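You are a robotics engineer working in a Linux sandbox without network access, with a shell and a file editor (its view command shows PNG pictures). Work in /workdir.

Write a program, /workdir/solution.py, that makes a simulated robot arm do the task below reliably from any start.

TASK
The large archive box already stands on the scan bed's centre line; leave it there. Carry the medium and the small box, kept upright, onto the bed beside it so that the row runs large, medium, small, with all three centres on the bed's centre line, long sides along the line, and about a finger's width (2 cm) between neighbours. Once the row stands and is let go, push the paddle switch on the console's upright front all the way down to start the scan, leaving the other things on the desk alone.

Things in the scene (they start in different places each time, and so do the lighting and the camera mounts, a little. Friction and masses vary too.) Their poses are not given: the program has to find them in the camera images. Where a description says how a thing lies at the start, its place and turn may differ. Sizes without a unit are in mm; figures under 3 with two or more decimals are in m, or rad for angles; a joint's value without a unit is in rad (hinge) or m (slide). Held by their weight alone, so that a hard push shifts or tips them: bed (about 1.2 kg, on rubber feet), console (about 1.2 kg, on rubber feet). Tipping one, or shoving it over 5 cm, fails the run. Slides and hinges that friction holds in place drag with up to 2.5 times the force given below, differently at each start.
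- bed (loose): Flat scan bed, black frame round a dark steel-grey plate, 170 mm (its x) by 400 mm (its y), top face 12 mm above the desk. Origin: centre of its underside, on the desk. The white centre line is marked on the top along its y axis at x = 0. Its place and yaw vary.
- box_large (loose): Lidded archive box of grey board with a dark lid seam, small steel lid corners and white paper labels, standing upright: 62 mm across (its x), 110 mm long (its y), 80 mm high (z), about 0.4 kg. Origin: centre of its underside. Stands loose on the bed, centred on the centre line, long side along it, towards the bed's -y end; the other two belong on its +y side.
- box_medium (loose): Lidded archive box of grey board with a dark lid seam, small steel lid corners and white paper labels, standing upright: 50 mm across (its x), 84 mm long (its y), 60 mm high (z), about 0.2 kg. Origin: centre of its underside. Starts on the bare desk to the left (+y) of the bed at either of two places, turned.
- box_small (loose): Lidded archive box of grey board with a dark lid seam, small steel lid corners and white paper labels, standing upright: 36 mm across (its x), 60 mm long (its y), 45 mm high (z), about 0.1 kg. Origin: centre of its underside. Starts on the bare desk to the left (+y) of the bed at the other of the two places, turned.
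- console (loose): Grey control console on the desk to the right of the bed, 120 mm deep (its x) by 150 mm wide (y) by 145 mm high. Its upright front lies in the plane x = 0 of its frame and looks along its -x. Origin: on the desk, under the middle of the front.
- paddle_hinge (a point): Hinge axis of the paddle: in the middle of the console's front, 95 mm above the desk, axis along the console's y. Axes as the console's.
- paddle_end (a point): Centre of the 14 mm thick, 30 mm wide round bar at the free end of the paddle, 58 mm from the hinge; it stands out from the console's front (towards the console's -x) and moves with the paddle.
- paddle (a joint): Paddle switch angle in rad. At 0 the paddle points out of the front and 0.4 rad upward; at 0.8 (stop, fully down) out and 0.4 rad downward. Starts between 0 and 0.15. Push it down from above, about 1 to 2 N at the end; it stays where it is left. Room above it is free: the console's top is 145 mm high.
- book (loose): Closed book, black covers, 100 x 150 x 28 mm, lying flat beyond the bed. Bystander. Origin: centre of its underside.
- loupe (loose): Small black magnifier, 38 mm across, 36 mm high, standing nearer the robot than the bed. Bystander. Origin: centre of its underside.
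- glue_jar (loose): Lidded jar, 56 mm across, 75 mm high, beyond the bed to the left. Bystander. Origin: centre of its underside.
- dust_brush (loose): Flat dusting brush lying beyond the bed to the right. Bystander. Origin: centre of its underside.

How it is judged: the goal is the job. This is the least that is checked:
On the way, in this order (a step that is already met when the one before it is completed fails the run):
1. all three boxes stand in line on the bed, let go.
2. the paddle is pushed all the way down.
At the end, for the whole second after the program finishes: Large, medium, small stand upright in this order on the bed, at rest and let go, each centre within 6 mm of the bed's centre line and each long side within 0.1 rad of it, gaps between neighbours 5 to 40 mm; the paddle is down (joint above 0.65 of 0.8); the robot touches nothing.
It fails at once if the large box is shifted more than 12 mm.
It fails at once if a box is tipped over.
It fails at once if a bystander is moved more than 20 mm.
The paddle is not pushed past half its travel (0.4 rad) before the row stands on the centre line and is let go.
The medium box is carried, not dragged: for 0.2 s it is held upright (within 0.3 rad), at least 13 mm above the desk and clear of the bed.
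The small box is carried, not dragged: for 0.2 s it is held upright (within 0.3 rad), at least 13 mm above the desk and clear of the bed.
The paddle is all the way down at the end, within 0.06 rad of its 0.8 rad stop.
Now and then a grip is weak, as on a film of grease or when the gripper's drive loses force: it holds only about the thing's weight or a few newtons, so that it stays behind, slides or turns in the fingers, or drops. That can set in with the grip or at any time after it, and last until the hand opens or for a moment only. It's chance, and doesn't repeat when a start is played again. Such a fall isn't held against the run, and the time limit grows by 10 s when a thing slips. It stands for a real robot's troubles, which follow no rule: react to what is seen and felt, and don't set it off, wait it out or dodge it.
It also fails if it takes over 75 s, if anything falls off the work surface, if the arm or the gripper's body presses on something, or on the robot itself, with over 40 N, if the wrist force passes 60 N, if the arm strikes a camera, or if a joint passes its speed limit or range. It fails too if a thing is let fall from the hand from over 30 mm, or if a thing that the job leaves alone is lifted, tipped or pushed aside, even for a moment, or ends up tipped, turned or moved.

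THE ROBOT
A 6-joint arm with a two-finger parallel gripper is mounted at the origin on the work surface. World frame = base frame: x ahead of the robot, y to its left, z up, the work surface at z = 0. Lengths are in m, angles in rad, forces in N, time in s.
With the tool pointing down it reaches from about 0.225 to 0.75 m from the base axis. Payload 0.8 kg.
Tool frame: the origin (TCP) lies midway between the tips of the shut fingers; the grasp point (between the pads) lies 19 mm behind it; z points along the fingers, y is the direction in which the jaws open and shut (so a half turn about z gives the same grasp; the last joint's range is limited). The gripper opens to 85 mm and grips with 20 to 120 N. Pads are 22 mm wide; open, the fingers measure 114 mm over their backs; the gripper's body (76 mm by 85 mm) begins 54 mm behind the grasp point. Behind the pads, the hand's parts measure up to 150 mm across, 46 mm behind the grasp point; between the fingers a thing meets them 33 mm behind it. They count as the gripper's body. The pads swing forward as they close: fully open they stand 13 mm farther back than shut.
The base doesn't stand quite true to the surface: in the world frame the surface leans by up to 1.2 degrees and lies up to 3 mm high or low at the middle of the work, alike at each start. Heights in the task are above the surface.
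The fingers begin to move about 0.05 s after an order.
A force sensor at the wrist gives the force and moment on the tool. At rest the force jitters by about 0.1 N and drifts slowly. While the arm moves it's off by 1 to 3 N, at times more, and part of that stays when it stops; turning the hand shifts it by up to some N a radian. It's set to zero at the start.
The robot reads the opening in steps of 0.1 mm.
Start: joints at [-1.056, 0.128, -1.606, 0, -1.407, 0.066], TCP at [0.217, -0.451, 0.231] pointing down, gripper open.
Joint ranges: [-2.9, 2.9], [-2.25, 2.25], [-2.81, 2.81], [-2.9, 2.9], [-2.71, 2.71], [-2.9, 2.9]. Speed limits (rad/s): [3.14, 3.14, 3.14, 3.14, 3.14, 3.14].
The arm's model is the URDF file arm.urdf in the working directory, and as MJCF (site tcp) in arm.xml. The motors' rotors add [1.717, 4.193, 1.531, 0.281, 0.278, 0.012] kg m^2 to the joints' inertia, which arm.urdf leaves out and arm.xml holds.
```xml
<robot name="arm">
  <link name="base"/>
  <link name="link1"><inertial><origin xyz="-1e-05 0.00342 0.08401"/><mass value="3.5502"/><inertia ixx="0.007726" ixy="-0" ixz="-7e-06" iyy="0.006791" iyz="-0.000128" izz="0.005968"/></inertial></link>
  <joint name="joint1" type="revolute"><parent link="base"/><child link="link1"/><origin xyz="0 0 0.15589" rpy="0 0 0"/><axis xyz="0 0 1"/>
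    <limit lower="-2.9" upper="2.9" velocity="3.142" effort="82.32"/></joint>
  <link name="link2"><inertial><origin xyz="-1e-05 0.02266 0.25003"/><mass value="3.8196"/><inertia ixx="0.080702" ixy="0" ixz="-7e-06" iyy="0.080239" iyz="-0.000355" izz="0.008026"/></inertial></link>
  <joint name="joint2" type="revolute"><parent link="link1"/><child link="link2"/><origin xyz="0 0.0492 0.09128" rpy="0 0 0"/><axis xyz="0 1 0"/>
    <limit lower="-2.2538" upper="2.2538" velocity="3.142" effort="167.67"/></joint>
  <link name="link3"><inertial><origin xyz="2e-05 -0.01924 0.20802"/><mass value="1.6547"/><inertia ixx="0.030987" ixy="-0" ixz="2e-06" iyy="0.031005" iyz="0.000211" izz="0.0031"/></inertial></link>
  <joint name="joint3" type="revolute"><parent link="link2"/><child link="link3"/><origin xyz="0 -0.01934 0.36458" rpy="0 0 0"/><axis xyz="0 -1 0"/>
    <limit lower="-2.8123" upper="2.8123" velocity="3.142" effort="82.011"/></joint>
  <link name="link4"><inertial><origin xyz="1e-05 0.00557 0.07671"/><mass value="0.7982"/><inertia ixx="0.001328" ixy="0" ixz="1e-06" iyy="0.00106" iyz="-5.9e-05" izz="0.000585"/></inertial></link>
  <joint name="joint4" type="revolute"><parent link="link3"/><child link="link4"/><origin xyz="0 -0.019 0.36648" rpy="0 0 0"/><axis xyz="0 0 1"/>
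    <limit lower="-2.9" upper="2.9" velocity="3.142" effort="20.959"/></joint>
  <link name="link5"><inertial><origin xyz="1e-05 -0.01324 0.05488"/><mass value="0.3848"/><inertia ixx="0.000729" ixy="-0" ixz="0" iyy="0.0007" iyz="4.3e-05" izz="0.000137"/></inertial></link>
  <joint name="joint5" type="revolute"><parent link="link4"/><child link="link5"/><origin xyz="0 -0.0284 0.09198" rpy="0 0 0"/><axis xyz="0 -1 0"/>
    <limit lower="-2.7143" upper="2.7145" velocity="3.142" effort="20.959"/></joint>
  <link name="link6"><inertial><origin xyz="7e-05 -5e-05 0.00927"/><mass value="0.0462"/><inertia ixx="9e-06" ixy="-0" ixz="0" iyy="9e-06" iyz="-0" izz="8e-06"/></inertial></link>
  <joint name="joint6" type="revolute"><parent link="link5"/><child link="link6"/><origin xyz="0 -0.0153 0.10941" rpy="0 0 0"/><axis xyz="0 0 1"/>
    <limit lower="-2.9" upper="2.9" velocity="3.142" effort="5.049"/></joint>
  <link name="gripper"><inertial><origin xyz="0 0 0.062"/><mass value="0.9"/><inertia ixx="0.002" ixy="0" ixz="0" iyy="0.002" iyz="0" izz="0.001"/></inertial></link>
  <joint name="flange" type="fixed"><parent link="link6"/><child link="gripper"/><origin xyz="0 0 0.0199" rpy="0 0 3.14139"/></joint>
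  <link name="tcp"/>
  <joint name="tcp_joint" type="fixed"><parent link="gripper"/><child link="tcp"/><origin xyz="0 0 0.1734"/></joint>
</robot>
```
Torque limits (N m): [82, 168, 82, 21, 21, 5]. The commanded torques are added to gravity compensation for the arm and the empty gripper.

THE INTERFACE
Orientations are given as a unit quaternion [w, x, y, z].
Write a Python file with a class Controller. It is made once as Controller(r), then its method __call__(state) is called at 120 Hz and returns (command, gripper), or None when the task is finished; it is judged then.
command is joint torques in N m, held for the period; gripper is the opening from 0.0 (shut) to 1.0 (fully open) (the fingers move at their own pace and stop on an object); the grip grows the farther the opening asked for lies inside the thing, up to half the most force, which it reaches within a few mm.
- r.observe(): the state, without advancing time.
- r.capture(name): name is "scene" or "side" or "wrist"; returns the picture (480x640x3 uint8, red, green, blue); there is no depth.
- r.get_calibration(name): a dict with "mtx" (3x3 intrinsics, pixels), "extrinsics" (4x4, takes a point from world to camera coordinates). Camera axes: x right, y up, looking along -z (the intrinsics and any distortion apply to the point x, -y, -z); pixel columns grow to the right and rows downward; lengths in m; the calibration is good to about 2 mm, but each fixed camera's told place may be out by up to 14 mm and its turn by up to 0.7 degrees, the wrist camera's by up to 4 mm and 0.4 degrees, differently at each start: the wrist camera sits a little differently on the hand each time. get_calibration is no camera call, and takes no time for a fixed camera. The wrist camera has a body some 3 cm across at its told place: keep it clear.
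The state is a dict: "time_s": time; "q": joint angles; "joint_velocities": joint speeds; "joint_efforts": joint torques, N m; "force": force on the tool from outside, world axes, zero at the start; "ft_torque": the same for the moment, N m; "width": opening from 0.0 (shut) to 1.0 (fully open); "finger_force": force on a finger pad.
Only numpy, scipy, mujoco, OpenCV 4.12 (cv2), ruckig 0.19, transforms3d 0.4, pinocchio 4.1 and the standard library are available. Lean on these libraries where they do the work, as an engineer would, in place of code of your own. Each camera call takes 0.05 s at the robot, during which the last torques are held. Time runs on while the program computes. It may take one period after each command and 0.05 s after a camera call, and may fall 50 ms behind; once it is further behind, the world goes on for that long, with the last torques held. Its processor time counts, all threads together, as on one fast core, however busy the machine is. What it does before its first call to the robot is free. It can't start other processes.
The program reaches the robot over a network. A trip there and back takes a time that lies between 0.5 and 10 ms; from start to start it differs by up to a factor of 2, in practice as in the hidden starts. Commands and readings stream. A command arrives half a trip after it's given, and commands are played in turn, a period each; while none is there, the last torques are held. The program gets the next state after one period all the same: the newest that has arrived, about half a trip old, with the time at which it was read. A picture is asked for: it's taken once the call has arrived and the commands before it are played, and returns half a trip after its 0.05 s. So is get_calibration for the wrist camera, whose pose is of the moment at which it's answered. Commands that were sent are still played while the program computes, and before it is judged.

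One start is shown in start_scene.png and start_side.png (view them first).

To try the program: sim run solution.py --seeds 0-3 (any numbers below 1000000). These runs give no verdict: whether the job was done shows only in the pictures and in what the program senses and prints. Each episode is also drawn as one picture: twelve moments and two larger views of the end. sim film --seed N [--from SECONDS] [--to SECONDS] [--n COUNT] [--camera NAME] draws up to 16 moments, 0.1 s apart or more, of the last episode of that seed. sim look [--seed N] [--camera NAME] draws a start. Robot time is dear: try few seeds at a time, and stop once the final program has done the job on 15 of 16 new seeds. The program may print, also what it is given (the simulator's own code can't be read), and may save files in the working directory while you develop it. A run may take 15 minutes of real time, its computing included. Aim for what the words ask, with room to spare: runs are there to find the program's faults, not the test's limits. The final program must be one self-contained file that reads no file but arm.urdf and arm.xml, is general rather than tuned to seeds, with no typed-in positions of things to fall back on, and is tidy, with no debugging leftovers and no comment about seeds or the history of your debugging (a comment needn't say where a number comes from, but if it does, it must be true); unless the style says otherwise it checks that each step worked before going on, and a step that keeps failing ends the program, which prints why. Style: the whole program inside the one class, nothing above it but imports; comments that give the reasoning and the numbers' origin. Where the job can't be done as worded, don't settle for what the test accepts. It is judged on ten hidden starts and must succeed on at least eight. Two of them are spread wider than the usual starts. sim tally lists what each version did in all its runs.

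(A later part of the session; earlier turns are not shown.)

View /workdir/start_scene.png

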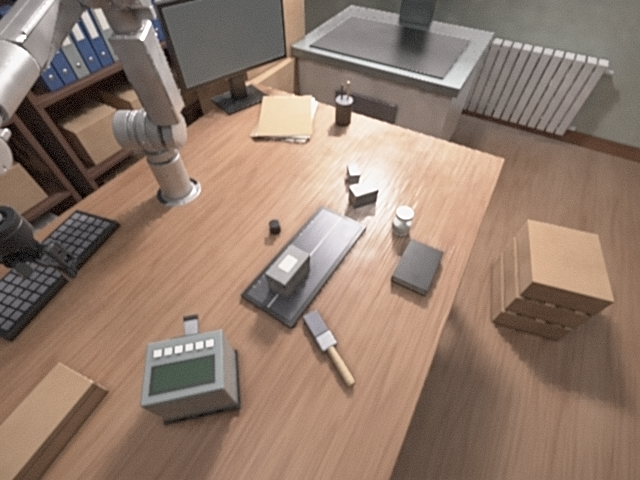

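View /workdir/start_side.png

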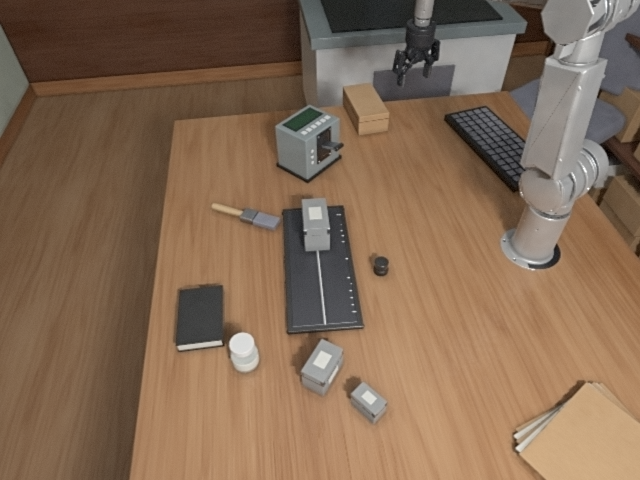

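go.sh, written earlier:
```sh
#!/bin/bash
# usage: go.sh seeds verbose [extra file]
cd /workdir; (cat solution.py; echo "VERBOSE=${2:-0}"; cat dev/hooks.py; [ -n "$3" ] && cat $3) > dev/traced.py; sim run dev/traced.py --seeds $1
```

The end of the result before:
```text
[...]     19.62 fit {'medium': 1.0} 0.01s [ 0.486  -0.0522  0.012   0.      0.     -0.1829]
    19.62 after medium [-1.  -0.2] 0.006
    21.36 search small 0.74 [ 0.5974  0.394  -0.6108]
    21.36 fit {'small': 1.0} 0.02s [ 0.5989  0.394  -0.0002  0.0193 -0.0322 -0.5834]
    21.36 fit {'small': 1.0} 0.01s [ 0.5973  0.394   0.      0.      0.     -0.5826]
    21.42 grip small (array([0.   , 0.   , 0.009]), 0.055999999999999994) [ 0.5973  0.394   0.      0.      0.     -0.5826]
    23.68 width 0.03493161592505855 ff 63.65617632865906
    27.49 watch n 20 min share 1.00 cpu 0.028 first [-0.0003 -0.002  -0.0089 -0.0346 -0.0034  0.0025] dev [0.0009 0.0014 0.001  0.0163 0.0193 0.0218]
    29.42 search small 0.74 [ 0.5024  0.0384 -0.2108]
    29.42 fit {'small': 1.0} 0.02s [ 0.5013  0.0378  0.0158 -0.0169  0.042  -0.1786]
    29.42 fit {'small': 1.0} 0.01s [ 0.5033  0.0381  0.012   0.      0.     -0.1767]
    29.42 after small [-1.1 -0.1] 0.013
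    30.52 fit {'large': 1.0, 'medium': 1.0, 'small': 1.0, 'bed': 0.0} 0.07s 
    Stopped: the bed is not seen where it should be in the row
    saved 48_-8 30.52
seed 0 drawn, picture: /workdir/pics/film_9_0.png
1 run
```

```bash
cd /workdir; cat > dev/show.py <<'E'
import sys; sys.path[:0]=['dev','.']
from util import *; from plot import plot; import solution
class R:
    def observe(s): return dict(q=np.array([-1.056,0.128,-1.606,0,-1.407,0.066]),time_s=0)
    def get_calibration(s,n): return dict(mtx=np.eye(3),extrinsics=np.eye(4))
def load(tag):
    D=pickle.load(open(f'data/run_{tag}.pkl','rb')); s=solution.Controller(R()); s.mount,s.desk,s.pose=D['mount'],D['desk'],D['pose']
    for v,_,_ in D['shots']: v.image=v.image.astype(np.float32)
    return s,D
def draw(s,shot,k=1):
    v,st,t=shot; im=cv2.resize(v.image[:,:,::-1].astype(np.uint8),None,fx=k,fy=k,interpolation=cv2.INTER_CUBIC)
    if st:
        s.pose,s.mount,s.desk=st
        for n,p in s.pose.items():
            if v.in_hand and np.hypot(*p[:2])>.1: continue
            for u in s.project(v.K,s.camera(v)@s.frame(p),s.edges[n][:,:3]):
                if np.abs(u).max()<2000: cv2.circle(im,tuple(np.round(((u+.5)*k-.5)*16).astype(int)),10,(0,0,255),-1,cv2.LINE_AA,4)
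    cv2.putText(im,'%.2f'%t,(5,20),0,.6,(0,255,255),2); return im
def chart(s,m):
    name,c,route,cc,poses=m; im=cv2.cvtColor(np.clip(c*3000+60*(c>0),0,255).astype(np.uint8),cv2.COLOR_GRAY2BGR); im=cv2.resize(im,(1000,1000),interpolation=cv2.INTER_NEAREST)
    px=lambda p:((p[:,:2]-cc[:2])*1000+500).astype(np.int32)
    for p in route[::5]: cv2.polylines(im,[cv2.convexHull(px(s.footprint(name,p)))],True,(0,0,255))
    cv2.polylines(im,[cv2.convexHull(px(s.footprint('bed',poses['bed'])))],True,(255,0,0))
    return cv2.resize(im[::-1][:750],(640,480),interpolation=cv2.INTER_AREA)
def sheet(ims,n=3,fn='pics/m.png'):
    ims=ims+[ims[0]*0]*(-len(ims)%n); cv2.imwrite(fn,np.vstack([np.hstack(ims[i:i+n]) for i in range(0,len(ims),n)]))
def curves(D,t0=0,t1=99):
    L=D['log']; L=L[(L[:,0]>t0)&(L[:,0]<t1)]; q,v,qd,vd,ad,tau=[L[:,1+6*i:7+6*i] for i in range(6)]; e=qd-.0125*vd-q
    plot('pics/p.png',L[:,0],[('vd',vd),('e123',e[:,:3]),('e456',e[:,3:]),('F',L[:,37:40]),('w',L[:,40]),('ff',L[:,41]),('z',L[:,44])])
E
python -c "
import sys; sys.path.insert(0,'dev')
from show import *
s,D=load('48_-8'); S=D['shots']; H=[x for x in S if x[0].in_hand]; N=[x for x in S if not x[0].in_hand]
sheet([draw(s,x) for x in [H[0],H[18],H[21],H[-1],N[-4],N[-2],N[-1]]]+[chart(s,m) for m in D['maps']]); curves(D)"
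```

View /workdir/pics/m.png

View /workdir/pics/p.png

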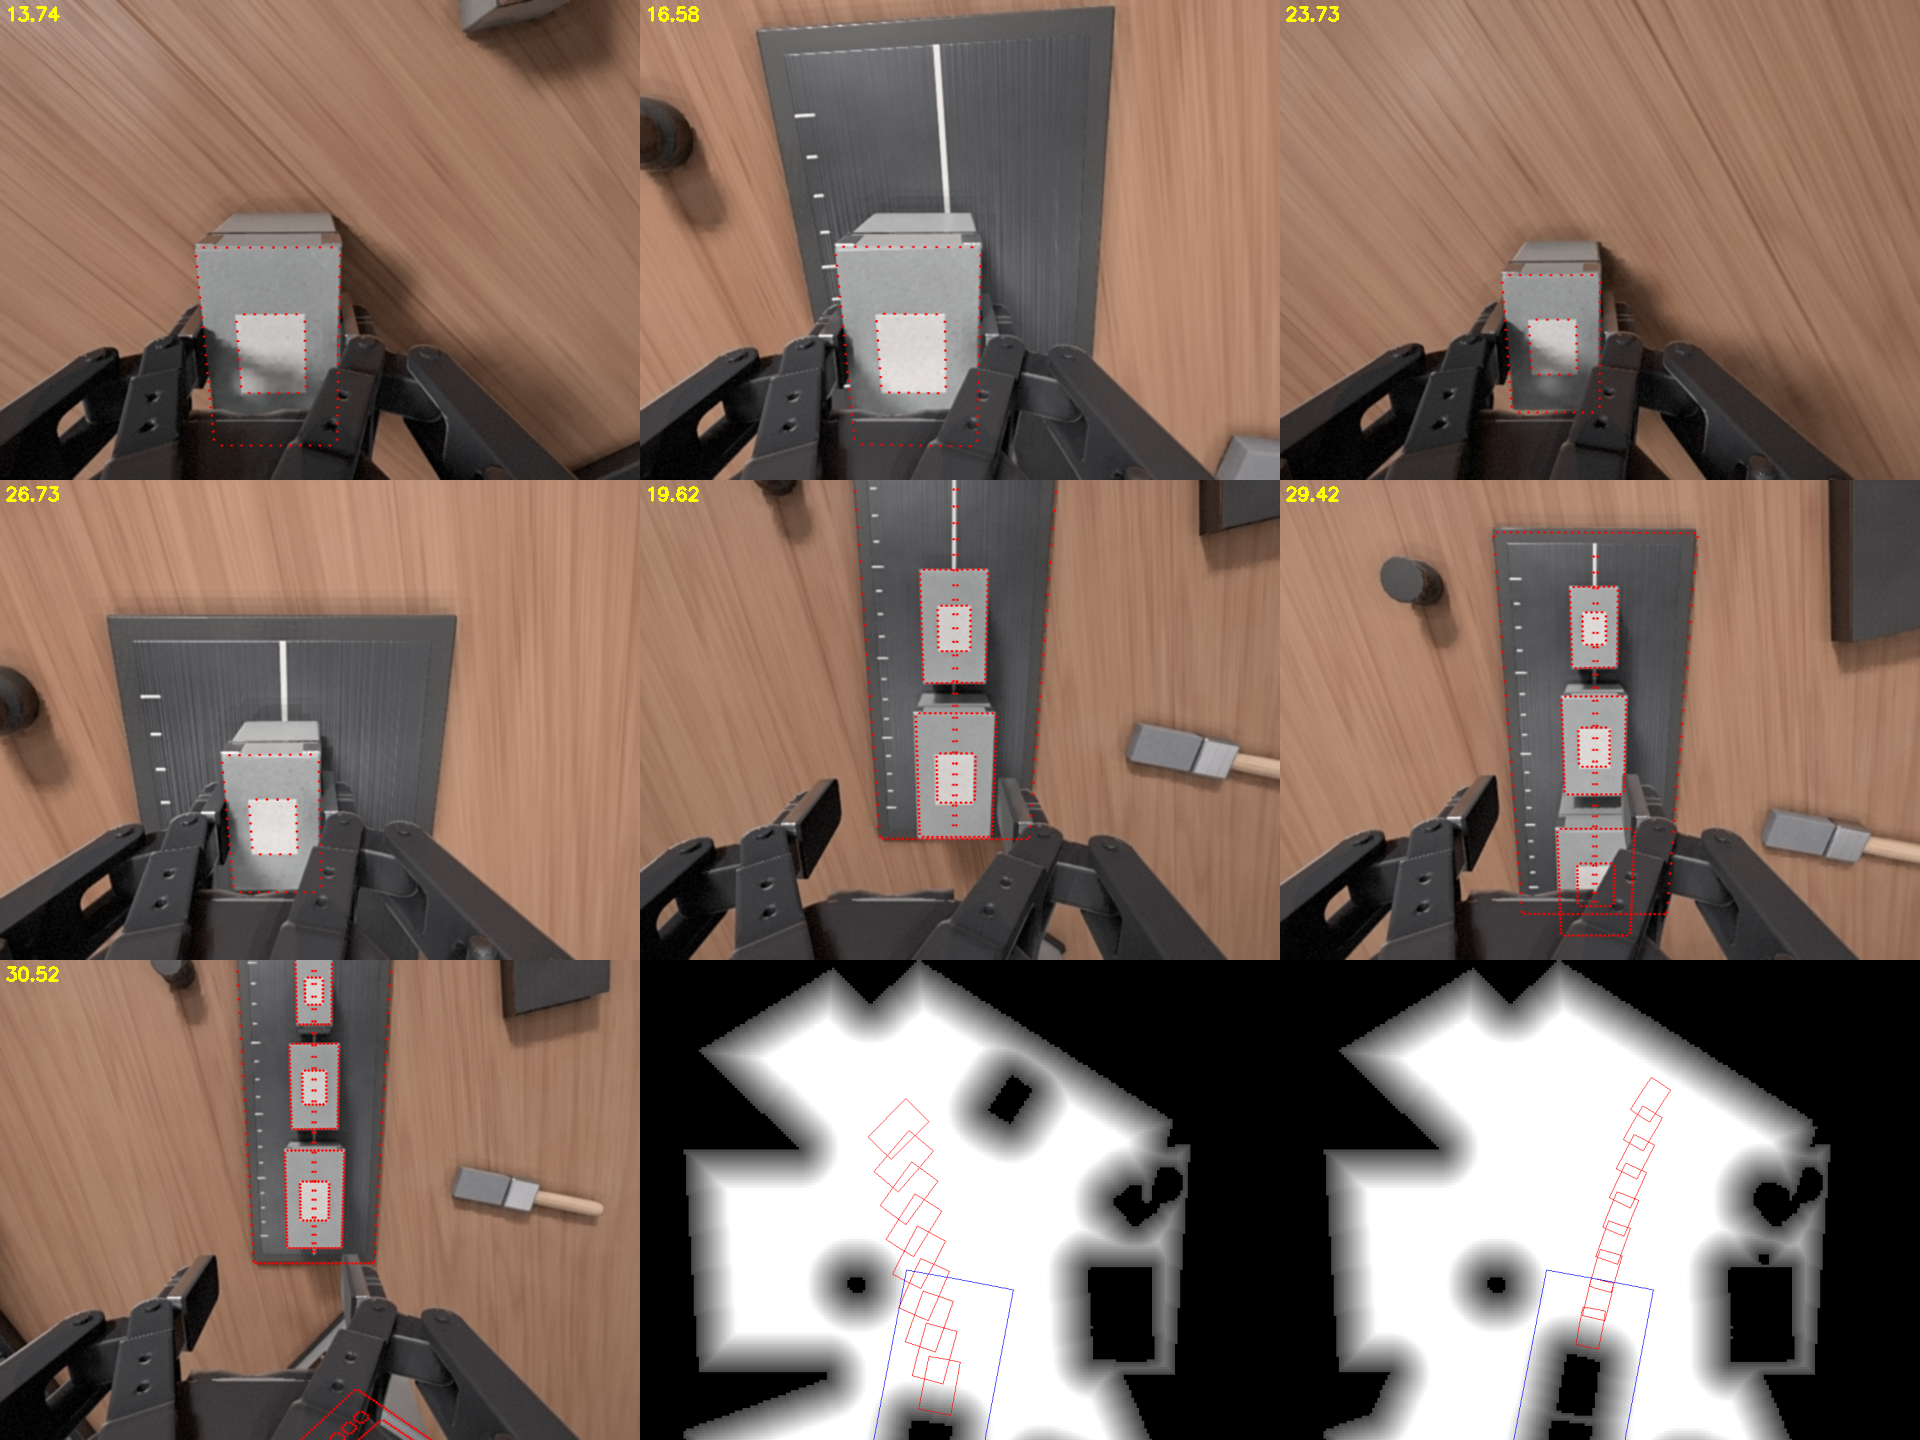

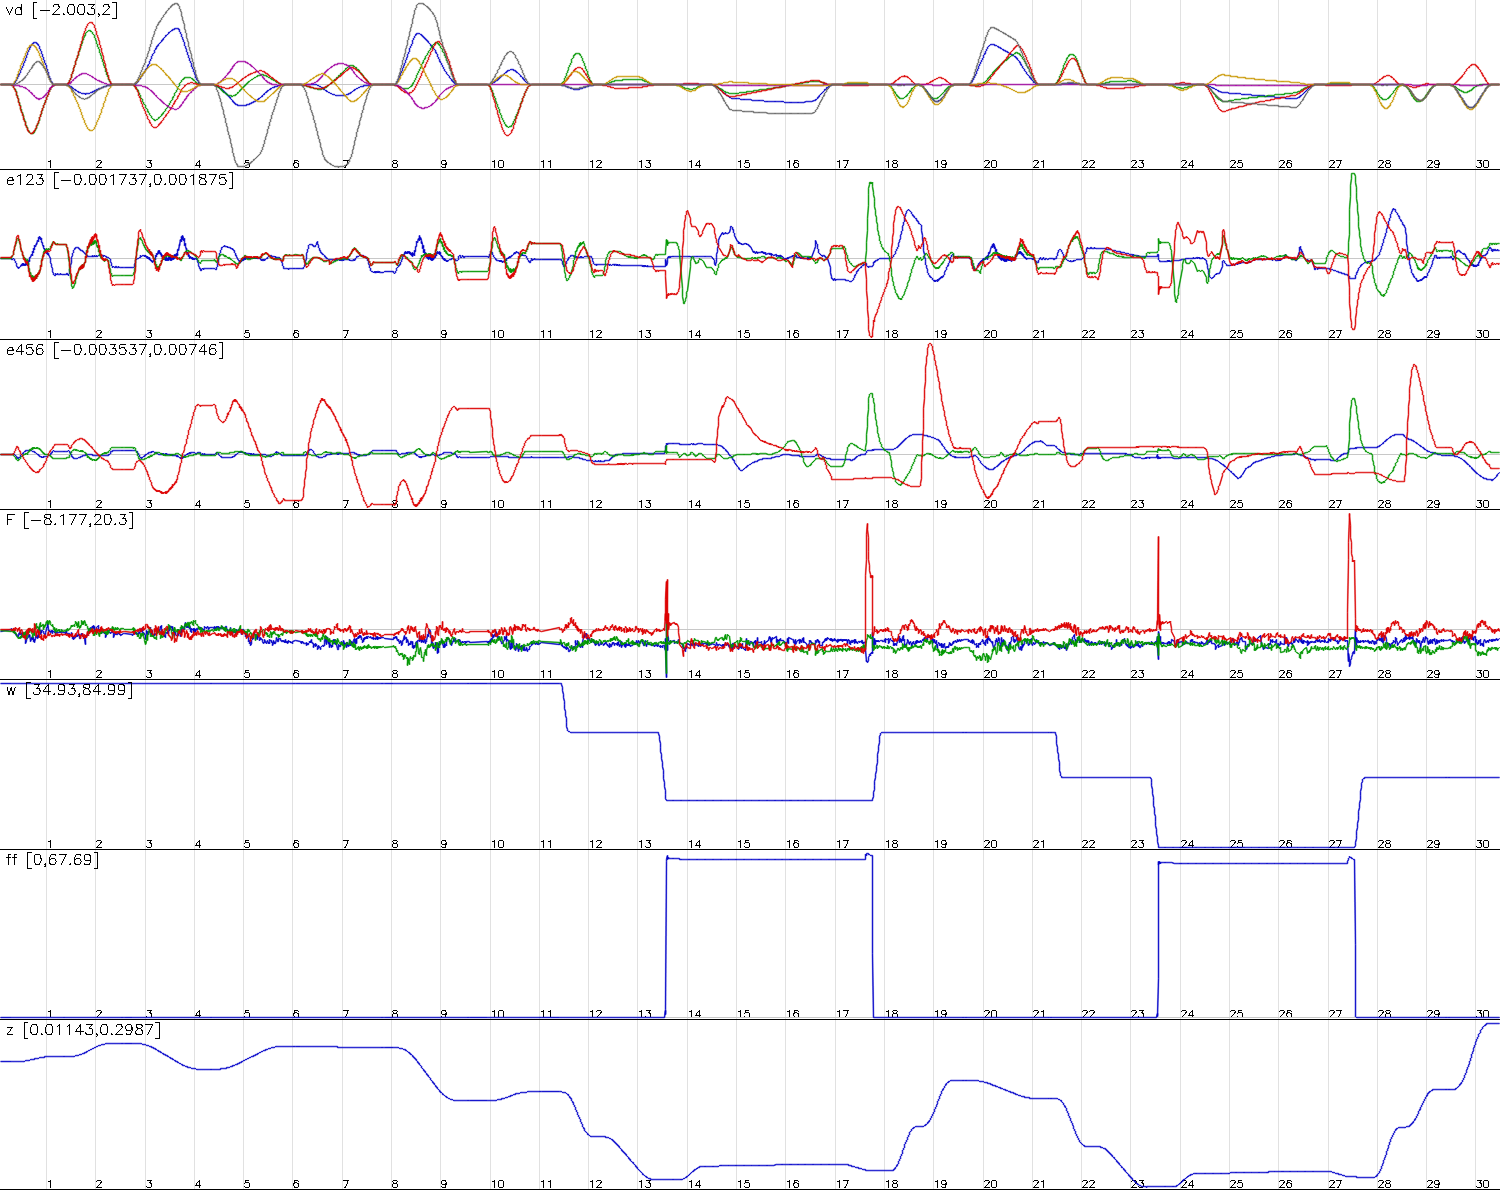

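```bash
cd /workdir; cat > dev/ed.py <<'E'
def edit(*pairs,fn='/workdir/solution.py'):
    t=open(fn).read()
    for a,b in zip(pairs[::2],pairs[1::2]):
        assert t.count(a)==1,(t.count(a),a); t=t.replace(a,b)
    open(fn,'w').write(t)
E
python - <<'E'
import sys; sys.path.insert(0,'dev'); from ed import edit
edit('''        view = yield from self.look(self.point(self.pose["medium"], (0, -0.02, 0)), bed[5], 0, 0.42)
''','''        # With the picture's long side along the bed, the line shows at both ends of the row.
        view = yield from self.look(bed[:3], bed[5] - np.pi / 2, 0, 0.36)
''',
'int(np.clip(length / 0.004, 3, 30))','int(np.clip(length / 0.004, 3, 50))',
'''        slack = {name: (0.002, 0.01, 0.01, 0.1, 0.02, 0.02)}
        corners = self.corners(name)

        def measure(reaches):
''','''        corners = self.corners(name)

        def measure(slack, reaches):
''','self.fit([(view, name)], slack, reaches)[name]\n            return share,','self.fit([(view, name)], {name: slack}, reaches)[name]\n            return share,',
'measure((10, 3))','measure((0.002, 0.01, 0.01, 0.05, 0.01, 0.01), (10, 3))',
'''            share, now = measure((6, 2))
''','''            # Between the pads a box can only slide and turn in their plane.
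            share, now = measure((0, 0.005, 0.005, 0.03, 0, 0), (6, 2))
''','25 mm/s keeps the overshoot to about 1 mm.','15 mm/s keeps the overshoot under 1 mm.','offset), 0.025, self','offset), 0.015, self',
'''        for _ in self.wait(1.5):
''','''        for _ in range(round(1.5 / self.PERIOD)):
''',
'''        room = clearance(swept + bows[:, :, None]).min(axis=2)
''','''        loads = swept + bows[:, :, None]
        room = clearance(loads).min(axis=2)
''','self.point(pose, load)[:, :2] for','self.point(pose, load) for','bows = np.array(list(product(grid, grid)))','bows = np.array(list(product(grid, grid, [0])))',
'tracks = straight[:, :2] + bows','tracks = (straight[:, :3] + bows)[..., :2]',
'''        cost += np.clip(0.03 - room, 0, None).sum(axis=1)
''','''        cost += np.clip(0.03 - room, 0, None).sum(axis=1)
        # The bed's edge is the worst place for a drop, so crossing it should be brief.
        on_bed = self.over_bed(loads)
        cost += 0.01 * (on_bed.any(axis=2) & ~on_bed.all(axis=2)).sum(axis=1)
''','points)[:, :2]) < np.divide(self.SIZE["bed"][:2], 2)).all(axis=1)','points)[..., :2]) < np.divide(self.SIZE["bed"][:2], 2)).all(axis=-1)')
E
dev/go.sh 0 0; dev/go.sh 6-7 0
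```

```text
seed 0: stopped at 43.35 s: the program stopped with an error, or used up its computing time (43.35 s, 1.27 s of it while the program computed)
  peaks (forces smoothed over 0.04 s; joint_speed as a share of its limit): {'wrist_N': 10.13, 'joint_speed': 0.62}
  printed:
    Traceback (most recent call last):
      File "/workdir/dev/traced.py", line 835, in __call__
        s.save(); return None
        ~~~~~~^^
      File "/workdir/dev/traced.py", line 841, in save
        pickle.dump(dict(log=np.array(s.log),shots=s.shots,maps=s.maps,mount=s.mount,desk=s.desk,pose=s.pose,cih=s.camera_in_hand), open(f'data/run_{tag}.pkl','wb')); print('saved',tag,s.T())
        ~~~~~~~~~~~^^^^^^^^^^^^^^^^^^^^^^^^^^^^^^^^^^^^^^^^^^^^^^^^^^^^^^^^^^^^^^^^^^^^^^^^^^^^^^^^^^^^^^^^^^^^^^^^^^^^^^^^^^^^^^^^^^^^^^^^^^^^^^^^^^^^^^^^^^^^^^^^^^
    OSError: [Errno 27] File too large
    10.88 fit {'console': 0.95, 'bed': 1.0, 'large': 1.0, 'small': 1.0, 'medium': 1.0} 0.55s 
    mount [ 0.001   0.0018  0.0076  0.0025 -0.0032  0.004 ] desk [ 0.0129 -0.0092  0.0112] console [ 0.4133 -0.4218 -0.0025  0.      0.     -0.8806] large on bed [ 0.0005 -0.0845  0.012 ]
    11.18 grip medium (array([0.  , 0.  , 0.02]), 0.07) [ 0.4225  0.3486  0.      0.      0.     -0.7783]
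    13.47 width 0.04898946135831382 ff 65.76537609100342
    20.04 watch n 36 min share 1.00 cpu 0.015 first [-0.0004 -0.0024 -0.02   -0.0288 -0.0018  0.0052] dev [0.     0.0004 0.0003 0.0042 0.     0.    ]
    21.96 after medium [-1.3 -0. ] 0.01
    23.69 grip small (array([0.   , 0.   , 0.009]), 0.055999999999999994) [ 0.5971  0.394   0.      0.      0.     -0.5814]
    26.01 width 0.03493161592505855 ff 63.71038556098938
    32.08 watch n 33 min share 1.00 cpu 0.023 first [-0.0005 -0.0021 -0.0095 -0.0284 -0.0014  0.0061] dev [0.     0.0003 0.0001 0.0072 0.     0.    ]
    34.00 after small [-1.4 -0.1] 0.013
    35.56 fit {'large': 1.0, 'medium': 1.0, 'small': 1.0, 'bed': 0.5} 0.13s 
    35.56 ROW medium [-0.1  1.1] 0.009 small [-0.9  0.8] 0.019 large [  0.2 -89.4  12. ]
    41.42 paddle low point [-56.1253  -0.0604  77.7222] nominal z 79.4; Fz there 6.1713797936329495
seed 0 drawn, picture: /workdir/pics/film_10_0.png
1 run
seed 6: stopped at 49.57 s: the program stopped with an error, or used up its computing time (49.57 s, 1.32 s of it while the program computed)
  peaks (forces smoothed over 0.04 s; joint_speed as a share of its limit): {'wrist_N': 10.43, 'joint_speed': 0.62}
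  printed:
    Traceback (most recent call last):
      File "/workdir/dev/traced.py", line 835, in __call__
        s.save(); return None
        ~~~~~~^^
      File "/workdir/dev/traced.py", line 841, in save
        pickle.dump(dict(log=np.array(s.log),shots=s.shots,maps=s.maps,mount=s.mount,desk=s.desk,pose=s.pose,cih=s.camera_in_hand), open(f'data/run_{tag}.pkl','wb')); print('saved',tag,s.T())
        ~~~~~~~~~~~^^^^^^^^^^^^^^^^^^^^^^^^^^^^^^^^^^^^^^^^^^^^^^^^^^^^^^^^^^^^^^^^^^^^^^^^^^^^^^^^^^^^^^^^^^^^^^^^^^^^^^^^^^^^^^^^^^^^^^^^^^^^^^^^^^^^^^^^^^^^^^^^^^
    OSError: [Errno 27] File too large
    10.71 fit {'console': 0.99, 'bed': 1.0, 'large': 1.0, 'small': 1.0, 'medium': 1.0} 1.19s 
    mount [ 0.0013 -0.0011  0.0029 -0.0034 -0.0041  0.0018] desk [ 0.0079 -0.0097  0.0056] console [ 0.3802 -0.3057 -0.0009  0.      0.     -0.6169] large on bed [ 0.0007 -0.1016  0.012 ]
    11.05 grip medium (array([0.  , 0.  , 0.02]), 0.07) [0.4884 0.4332 0.     0.     0.     0.3357]
    13.32 width 0.04898946135831382 ff 64.21950101852417
    19.59 watch n 34 min share 1.00 cpu 0.026 first [-0.0009 -0.0026 -0.0204 -0.0185 -0.0012  0.0004] dev [0.     0.0001 0.0002 0.0015 0.     0.    ]
    21.51 after medium [-0.7  0. ] 0.002
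    23.07 grip small (array([0.   , 0.   , 0.009]), 0.055999999999999994) [0.5522 0.3386 0.     0.     0.     0.5555]
    25.32 width 0.03503811475409836 ff 62.01290845870972
    The small box slipped; it will be gripped anew.
    29.66 watch n 16 min share 1.00 cpu 0.019 first [-0.0009 -0.0024 -0.0097 -0.0196 -0.0014  0.0028] dev [0.     0.0001 0.0005 0.0072 0.     0.    ]
    31.59 after small [ 40.8 138.2] 0.226
    31.67 grip small (array([0.   , 0.   , 0.009]), 0.055999999999999994) [0.5179 0.2521 0.     0.     0.     0.1799]
    33.92 width 0.03503811475409836 ff 61.5377676486969
    38.51 watch n 23 min share 1.00 cpu 0.021 first [-0.0009 -0.0025 -0.0089 -0.0221 -0.0019  0.0015] dev [0.     0.0003 0.0002 0.0066 0.     0.    ]
    40.43 after small [-0.8 -0.3] 0.005
    41.96 fit {'large': 1.0, 'medium': 1.0, 'small': 1.0, 'bed': 1.0} 0.08s 
    41.96 ROW medium [0.1 0.6] 0.0 small [-0.4  0.4] 0.007 large [   0.5 -101.9   12. ]
    47.61 paddle low point [-56.5037  -0.0616  78.8124] nominal z 79.4; Fz there 6.558573072559185
seed 7: stopped at 45.73 s: the program stopped with an error, or used up its computing time (45.73 s, 1.72 s of it while the program computed)
  peaks (forces smoothed over 0.04 s; joint_speed as a share of its limit): {'wrist_N': 8.69, 'joint_speed': 0.62}
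  printed:
    Traceback (most recent call last):
      File "/workdir/dev/traced.py", line 835, in __call__
        s.save(); return None
        ~~~~~~^^
      File "/workdir/dev/traced.py", line 841, in save
        pickle.dump(dict(log=np.array(s.log),shots=s.shots,maps=s.maps,mount=s.mount,desk=s.desk,pose=s.pose,cih=s.camera_in_hand), open(f'data/run_{tag}.pkl','wb')); print('saved',tag,s.T())
        ~~~~~~~~~~~^^^^^^^^^^^^^^^^^^^^^^^^^^^^^^^^^^^^^^^^^^^^^^^^^^^^^^^^^^^^^^^^^^^^^^^^^^^^^^^^^^^^^^^^^^^^^^^^^^^^^^^^^^^^^^^^^^^^^^^^^^^^^^^^^^^^^^^^^^^^^^^^^^
    OSError: [Errno 27] File too large
    14.77 fit {'console': 0.98, 'bed': 1.0, 'large': 1.0, 'small': 0.85, 'medium': 0.86} 0.76s 
    mount [-0.0019  0.0002  0.007   0.0018  0.0014 -0.0011] desk [ 0.0105 -0.009   0.0098] console [ 0.507  -0.4072 -0.0012  0.      0.     -0.801 ] large on bed [ 0.001  -0.0906  0.012 ]
    15.00 grip medium (array([0.  , 0.  , 0.02]), 0.07) [ 0.6302  0.2964  0.      0.      0.     -0.1346]
    17.29 width 0.04898946135831382 ff 65.12632012367249
    23.14 watch n 31 min share 1.00 cpu 0.038 first [-0.0007 -0.0017 -0.0191 -0.0274 -0.0033  0.0005] dev [0.     0.0002 0.0002 0.0033 0.     0.    ]
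    25.06 after medium [-0.9 -0. ] 0.003
    26.57 grip small (array([0.   , 0.   , 0.009]), 0.055999999999999994) [ 0.3911  0.3148  0.      0.      0.     -0.069 ]
    28.91 width 0.03503811475409836 ff 62.12424874305725
    34.48 watch n 29 min share 1.00 cpu 0.029 first [-0.0008 -0.0015 -0.0079 -0.0319 -0.0022  0.0033] dev [0.     0.0003 0.0002 0.0079 0.     0.    ]
    36.41 after small [-0.8  0.4] 0.003
    37.98 fit {'large': 1.0, 'medium': 1.0, 'small': 1.0, 'bed': 0.62} 0.10s 
    37.98 ROW medium [0.3 0.7] 0.005 small [0.  1.2] 0.001 large [  0.8 -91.4  12. ]
    43.83 paddle low point [-56.0972  -0.0712  78.1317] nominal z 79.4; Fz there 5.541897025110655
seed 6 drawn, picture: /workdir/pics/film_12_6.png
seed 7 drawn, picture: /workdir/pics/film_12_7.png
2 run
```

View /workdir/pics/film_12_6.png

```bash
cd /workdir; rm data/run_*; python - <<'E'
import sys; sys.path.insert(0,'dev'); from ed import edit
edit("v.image=v.image.astype(np.uint8)","v.image=cv2.imencode('.jpg',np.round(v.image).astype(np.uint8),[cv2.IMWRITE_JPEG_QUALITY,90 if v.in_hand else 99,cv2.IMWRITE_JPEG_SAMPLING_FACTOR,cv2.IMWRITE_JPEG_SAMPLING_FACTOR_444])[1]",fn='dev/hooks.py')
edit("v.image=v.image.astype(np.float32)","v.image=cv2.imdecode(v.image,1).astype(np.float32)",fn='dev/show.py')
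edit('''        found = score > 0.3 and self.fit([(view, name)], {name: slack}, (6, 3, 2))[name] > 0.6
''','''        # The large box can hide nearly half of the bed's line, hence the low share.
        found = score > 0.3 and self.fit([(view, name)], {name: slack}, (6, 3, 2))[name] > 0.4
''')
E
dev/go.sh 1-3 0
```

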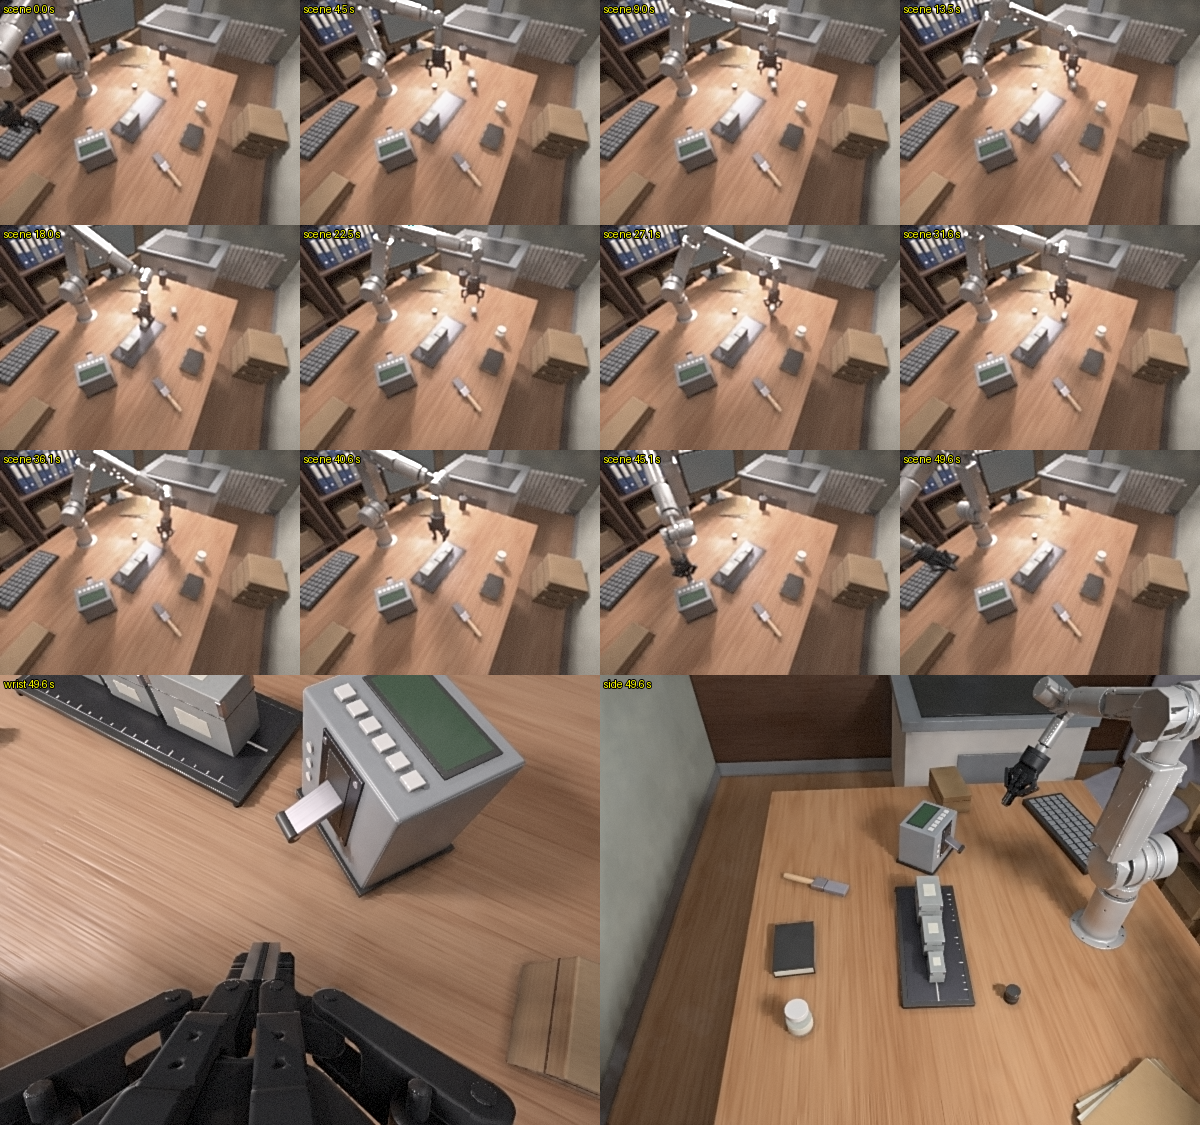

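```text
seed 1: ran (50.63 s, 1.61 s of it while the program computed)
  peaks (forces smoothed over 0.04 s; joint_speed as a share of its limit): {'wrist_N': 8.19, 'joint_speed': 0.62}
  printed:
    11.03 fit {'console': 0.82, 'bed': 1.0, 'large': 1.0, 'small': 1.0, 'medium': 1.0} 1.02s 
    mount [-0.0035  0.0023  0.0044  0.0026 -0.0021 -0.003 ] desk [ 0.0115 -0.0076  0.0165] console [ 0.5278 -0.4883  0.0011  0.      0.     -0.6819] large on bed [ 0.0003 -0.1217  0.012 ]
    11.32 grip medium (array([0.  , 0.  , 0.02]), 0.07) [0.5739 0.4067 0.     0.     0.     0.4138]
    13.62 width 0.049095960187353634 ff 65.27844071388245
    The medium box slipped; it will be gripped anew.
    15.06 watch n 2 min share 1.00 cpu 0.027 first [-0.0002 -0.002  -0.0203 -0.0334 -0.0027 -0.0039] dev [0.     0.     0.     0.0011 0.     0.    ]
    16.99 after medium [-48.9 563. ] 0.456
    17.00 grip medium (array([0.  , 0.  , 0.02]), 0.07) [0.5742 0.4069 0.     0.     0.     0.4178]
    19.37 width 0.049095960187353634 ff 65.35292744636536
    26.66 watch n 41 min share 0.96 cpu 0.016 first [-0.0002 -0.0018 -0.0202 -0.0321 -0.0016 -0.0032] dev [0.     0.0003 0.0003 0.0064 0.     0.    ]
    28.57 after medium [0.2 0.3] -0.003
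    30.30 grip small (array([0.   , 0.   , 0.009]), 0.055999999999999994) [0.4794 0.2909 0.     0.     0.     0.5242]
    32.63 width 0.03503811475409836 ff 62.18812823295593
    38.29 watch n 31 min share 0.90 cpu 0.022 first [-0.0001 -0.0015 -0.0088 -0.0363 -0.0011  0.0014] dev [0.     0.0011 0.0004 0.022  0.     0.    ]
    40.21 after small [0.3 0.3] -0.001
    41.73 fit {'large': 1.0, 'medium': 1.0, 'small': 1.0, 'bed': 1.0} 0.07s 
    41.73 ROW medium [ 1.  -0.7] -0.003 small [1.4 1.3] -0.006 large [   0.3 -122.1   12. ]
    47.42 paddle low point [-56.2399  -0.0245  78.9827] nominal z 79.4; Fz there 5.1849313330017885
    saved 59_-15 49.17
seed 2: ran (41.27 s, 1.82 s of it while the program computed)
  peaks (forces smoothed over 0.04 s; joint_speed as a share of its limit): {'wrist_N': 6.92, 'joint_speed': 0.62}
  printed:
    11.21 fit {'console': 0.89, 'bed': 1.0, 'large': 1.0, 'small': 0.99, 'medium': 1.0} 1.51s 
    mount [-0.0006  0.0013  0.004  -0.0016  0.0018  0.0032] desk [ 0.0089 -0.0089  0.013 ] console [ 0.5477 -0.3139  0.0001  0.      0.     -0.7472] large on bed [-0.0001 -0.096   0.012 ]
    11.60 grip medium (array([0.  , 0.  , 0.02]), 0.07) [ 0.4756  0.2721  0.      0.      0.     -0.6539]
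    13.85 width 0.049095960187353634 ff 63.95602583885193
    18.73 watch n 25 min share 1.00 cpu 0.025 first [-0.0004 -0.0029 -0.0205 -0.0241 -0.0012 -0.0003] dev [0.     0.0005 0.0004 0.0033 0.     0.    ]
    20.64 after medium [-0.1 -0.2] 0.001
    22.01 grip small (array([0.   , 0.   , 0.009]), 0.055999999999999994) [0.646  0.2942 0.     0.     0.     0.4045]
    24.27 width 0.035144613583138175 ff 62.55409240722656
    28.72 watch n 21 min share 1.00 cpu 0.017 first [-0.     -0.0024 -0.0094 -0.0228 -0.0019  0.0018] dev [0.     0.0005 0.0009 0.0107 0.     0.    ]
    30.64 after small [-0.1  0.1] -0.001
    32.23 fit {'large': 1.0, 'medium': 1.0, 'small': 1.0, 'bed': 0.75} 0.10s 
    32.23 ROW medium [-0.1  0.4] 0.002 small [-0.   0.5] 0.003 large [ -0.3 -96.7  12. ]
    37.86 paddle low point [-56.7563   0.0461  79.6141] nominal z 79.4; Fz there 5.602929446284077
    saved 60_2 39.83
seed 3: ran (42.87 s, 1.56 s of it while the program computed)
  peaks (forces smoothed over 0.04 s; joint_speed as a share of its limit): {'wrist_N': 10.41, 'joint_speed': 0.62}
  printed:
    10.93 fit {'console': 0.96, 'bed': 1.0, 'large': 1.0, 'small': 0.8, 'medium': 1.0} 1.06s 
    mount [ 0.0005 -0.0004  0.0075  0.0034 -0.0044  0.0084] desk [ 0.0135 -0.0102  0.0114] console [ 0.4183 -0.3386 -0.0034  0.      0.     -0.8891] large on bed [ 0.0007 -0.1003  0.012 ]
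    11.26 grip medium (array([0.  , 0.  , 0.02]), 0.07) [0.4683 0.3956 0.     0.     0.     0.4189]
    13.54 width 0.048882962529274 ff 65.39615392684937
    19.48 watch n 32 min share 1.00 cpu 0.028 first [-0.0005 -0.0018 -0.0194 -0.0251 -0.0022  0.0075] dev [0.     0.0004 0.0002 0.0029 0.     0.    ]
    21.40 after medium [-1.4  0.2] 0.008
    22.92 grip small (array([0.   , 0.   , 0.009]), 0.055999999999999994) [0.5312 0.2804 0.     0.     0.     1.0446]
    25.26 width 0.03493161592505855 ff 63.000733852386475
    30.20 watch n 25 min share 1.00 cpu 0.021 first [-0.0005 -0.0018 -0.0078 -0.0299 -0.0016  0.0032] dev [0.     0.0009 0.0003 0.0158 0.     0.    ]
    32.12 after small [-1.5 -0.1] 0.005
    33.68 fit {'large': 1.0, 'medium': 1.0, 'small': 1.0, 'bed': 1.0} 0.07s 
    33.68 ROW medium [0.5 1.4] 0.008 small [-0.3  0.8] 0.001 large [   0.7 -100.8   12. ]
    39.46 paddle low point [-56.114   -0.0142  77.5051] nominal z 79.4; Fz there 5.886221673136783
    saved 46_-3 41.48
seed 1 drawn, picture: /workdir/pics/film_15_1.png
seed 2 drawn, picture: /workdir/pics/film_15_2.png
seed 3 drawn, picture: /workdir/pics/film_15_3.png
3 run
```

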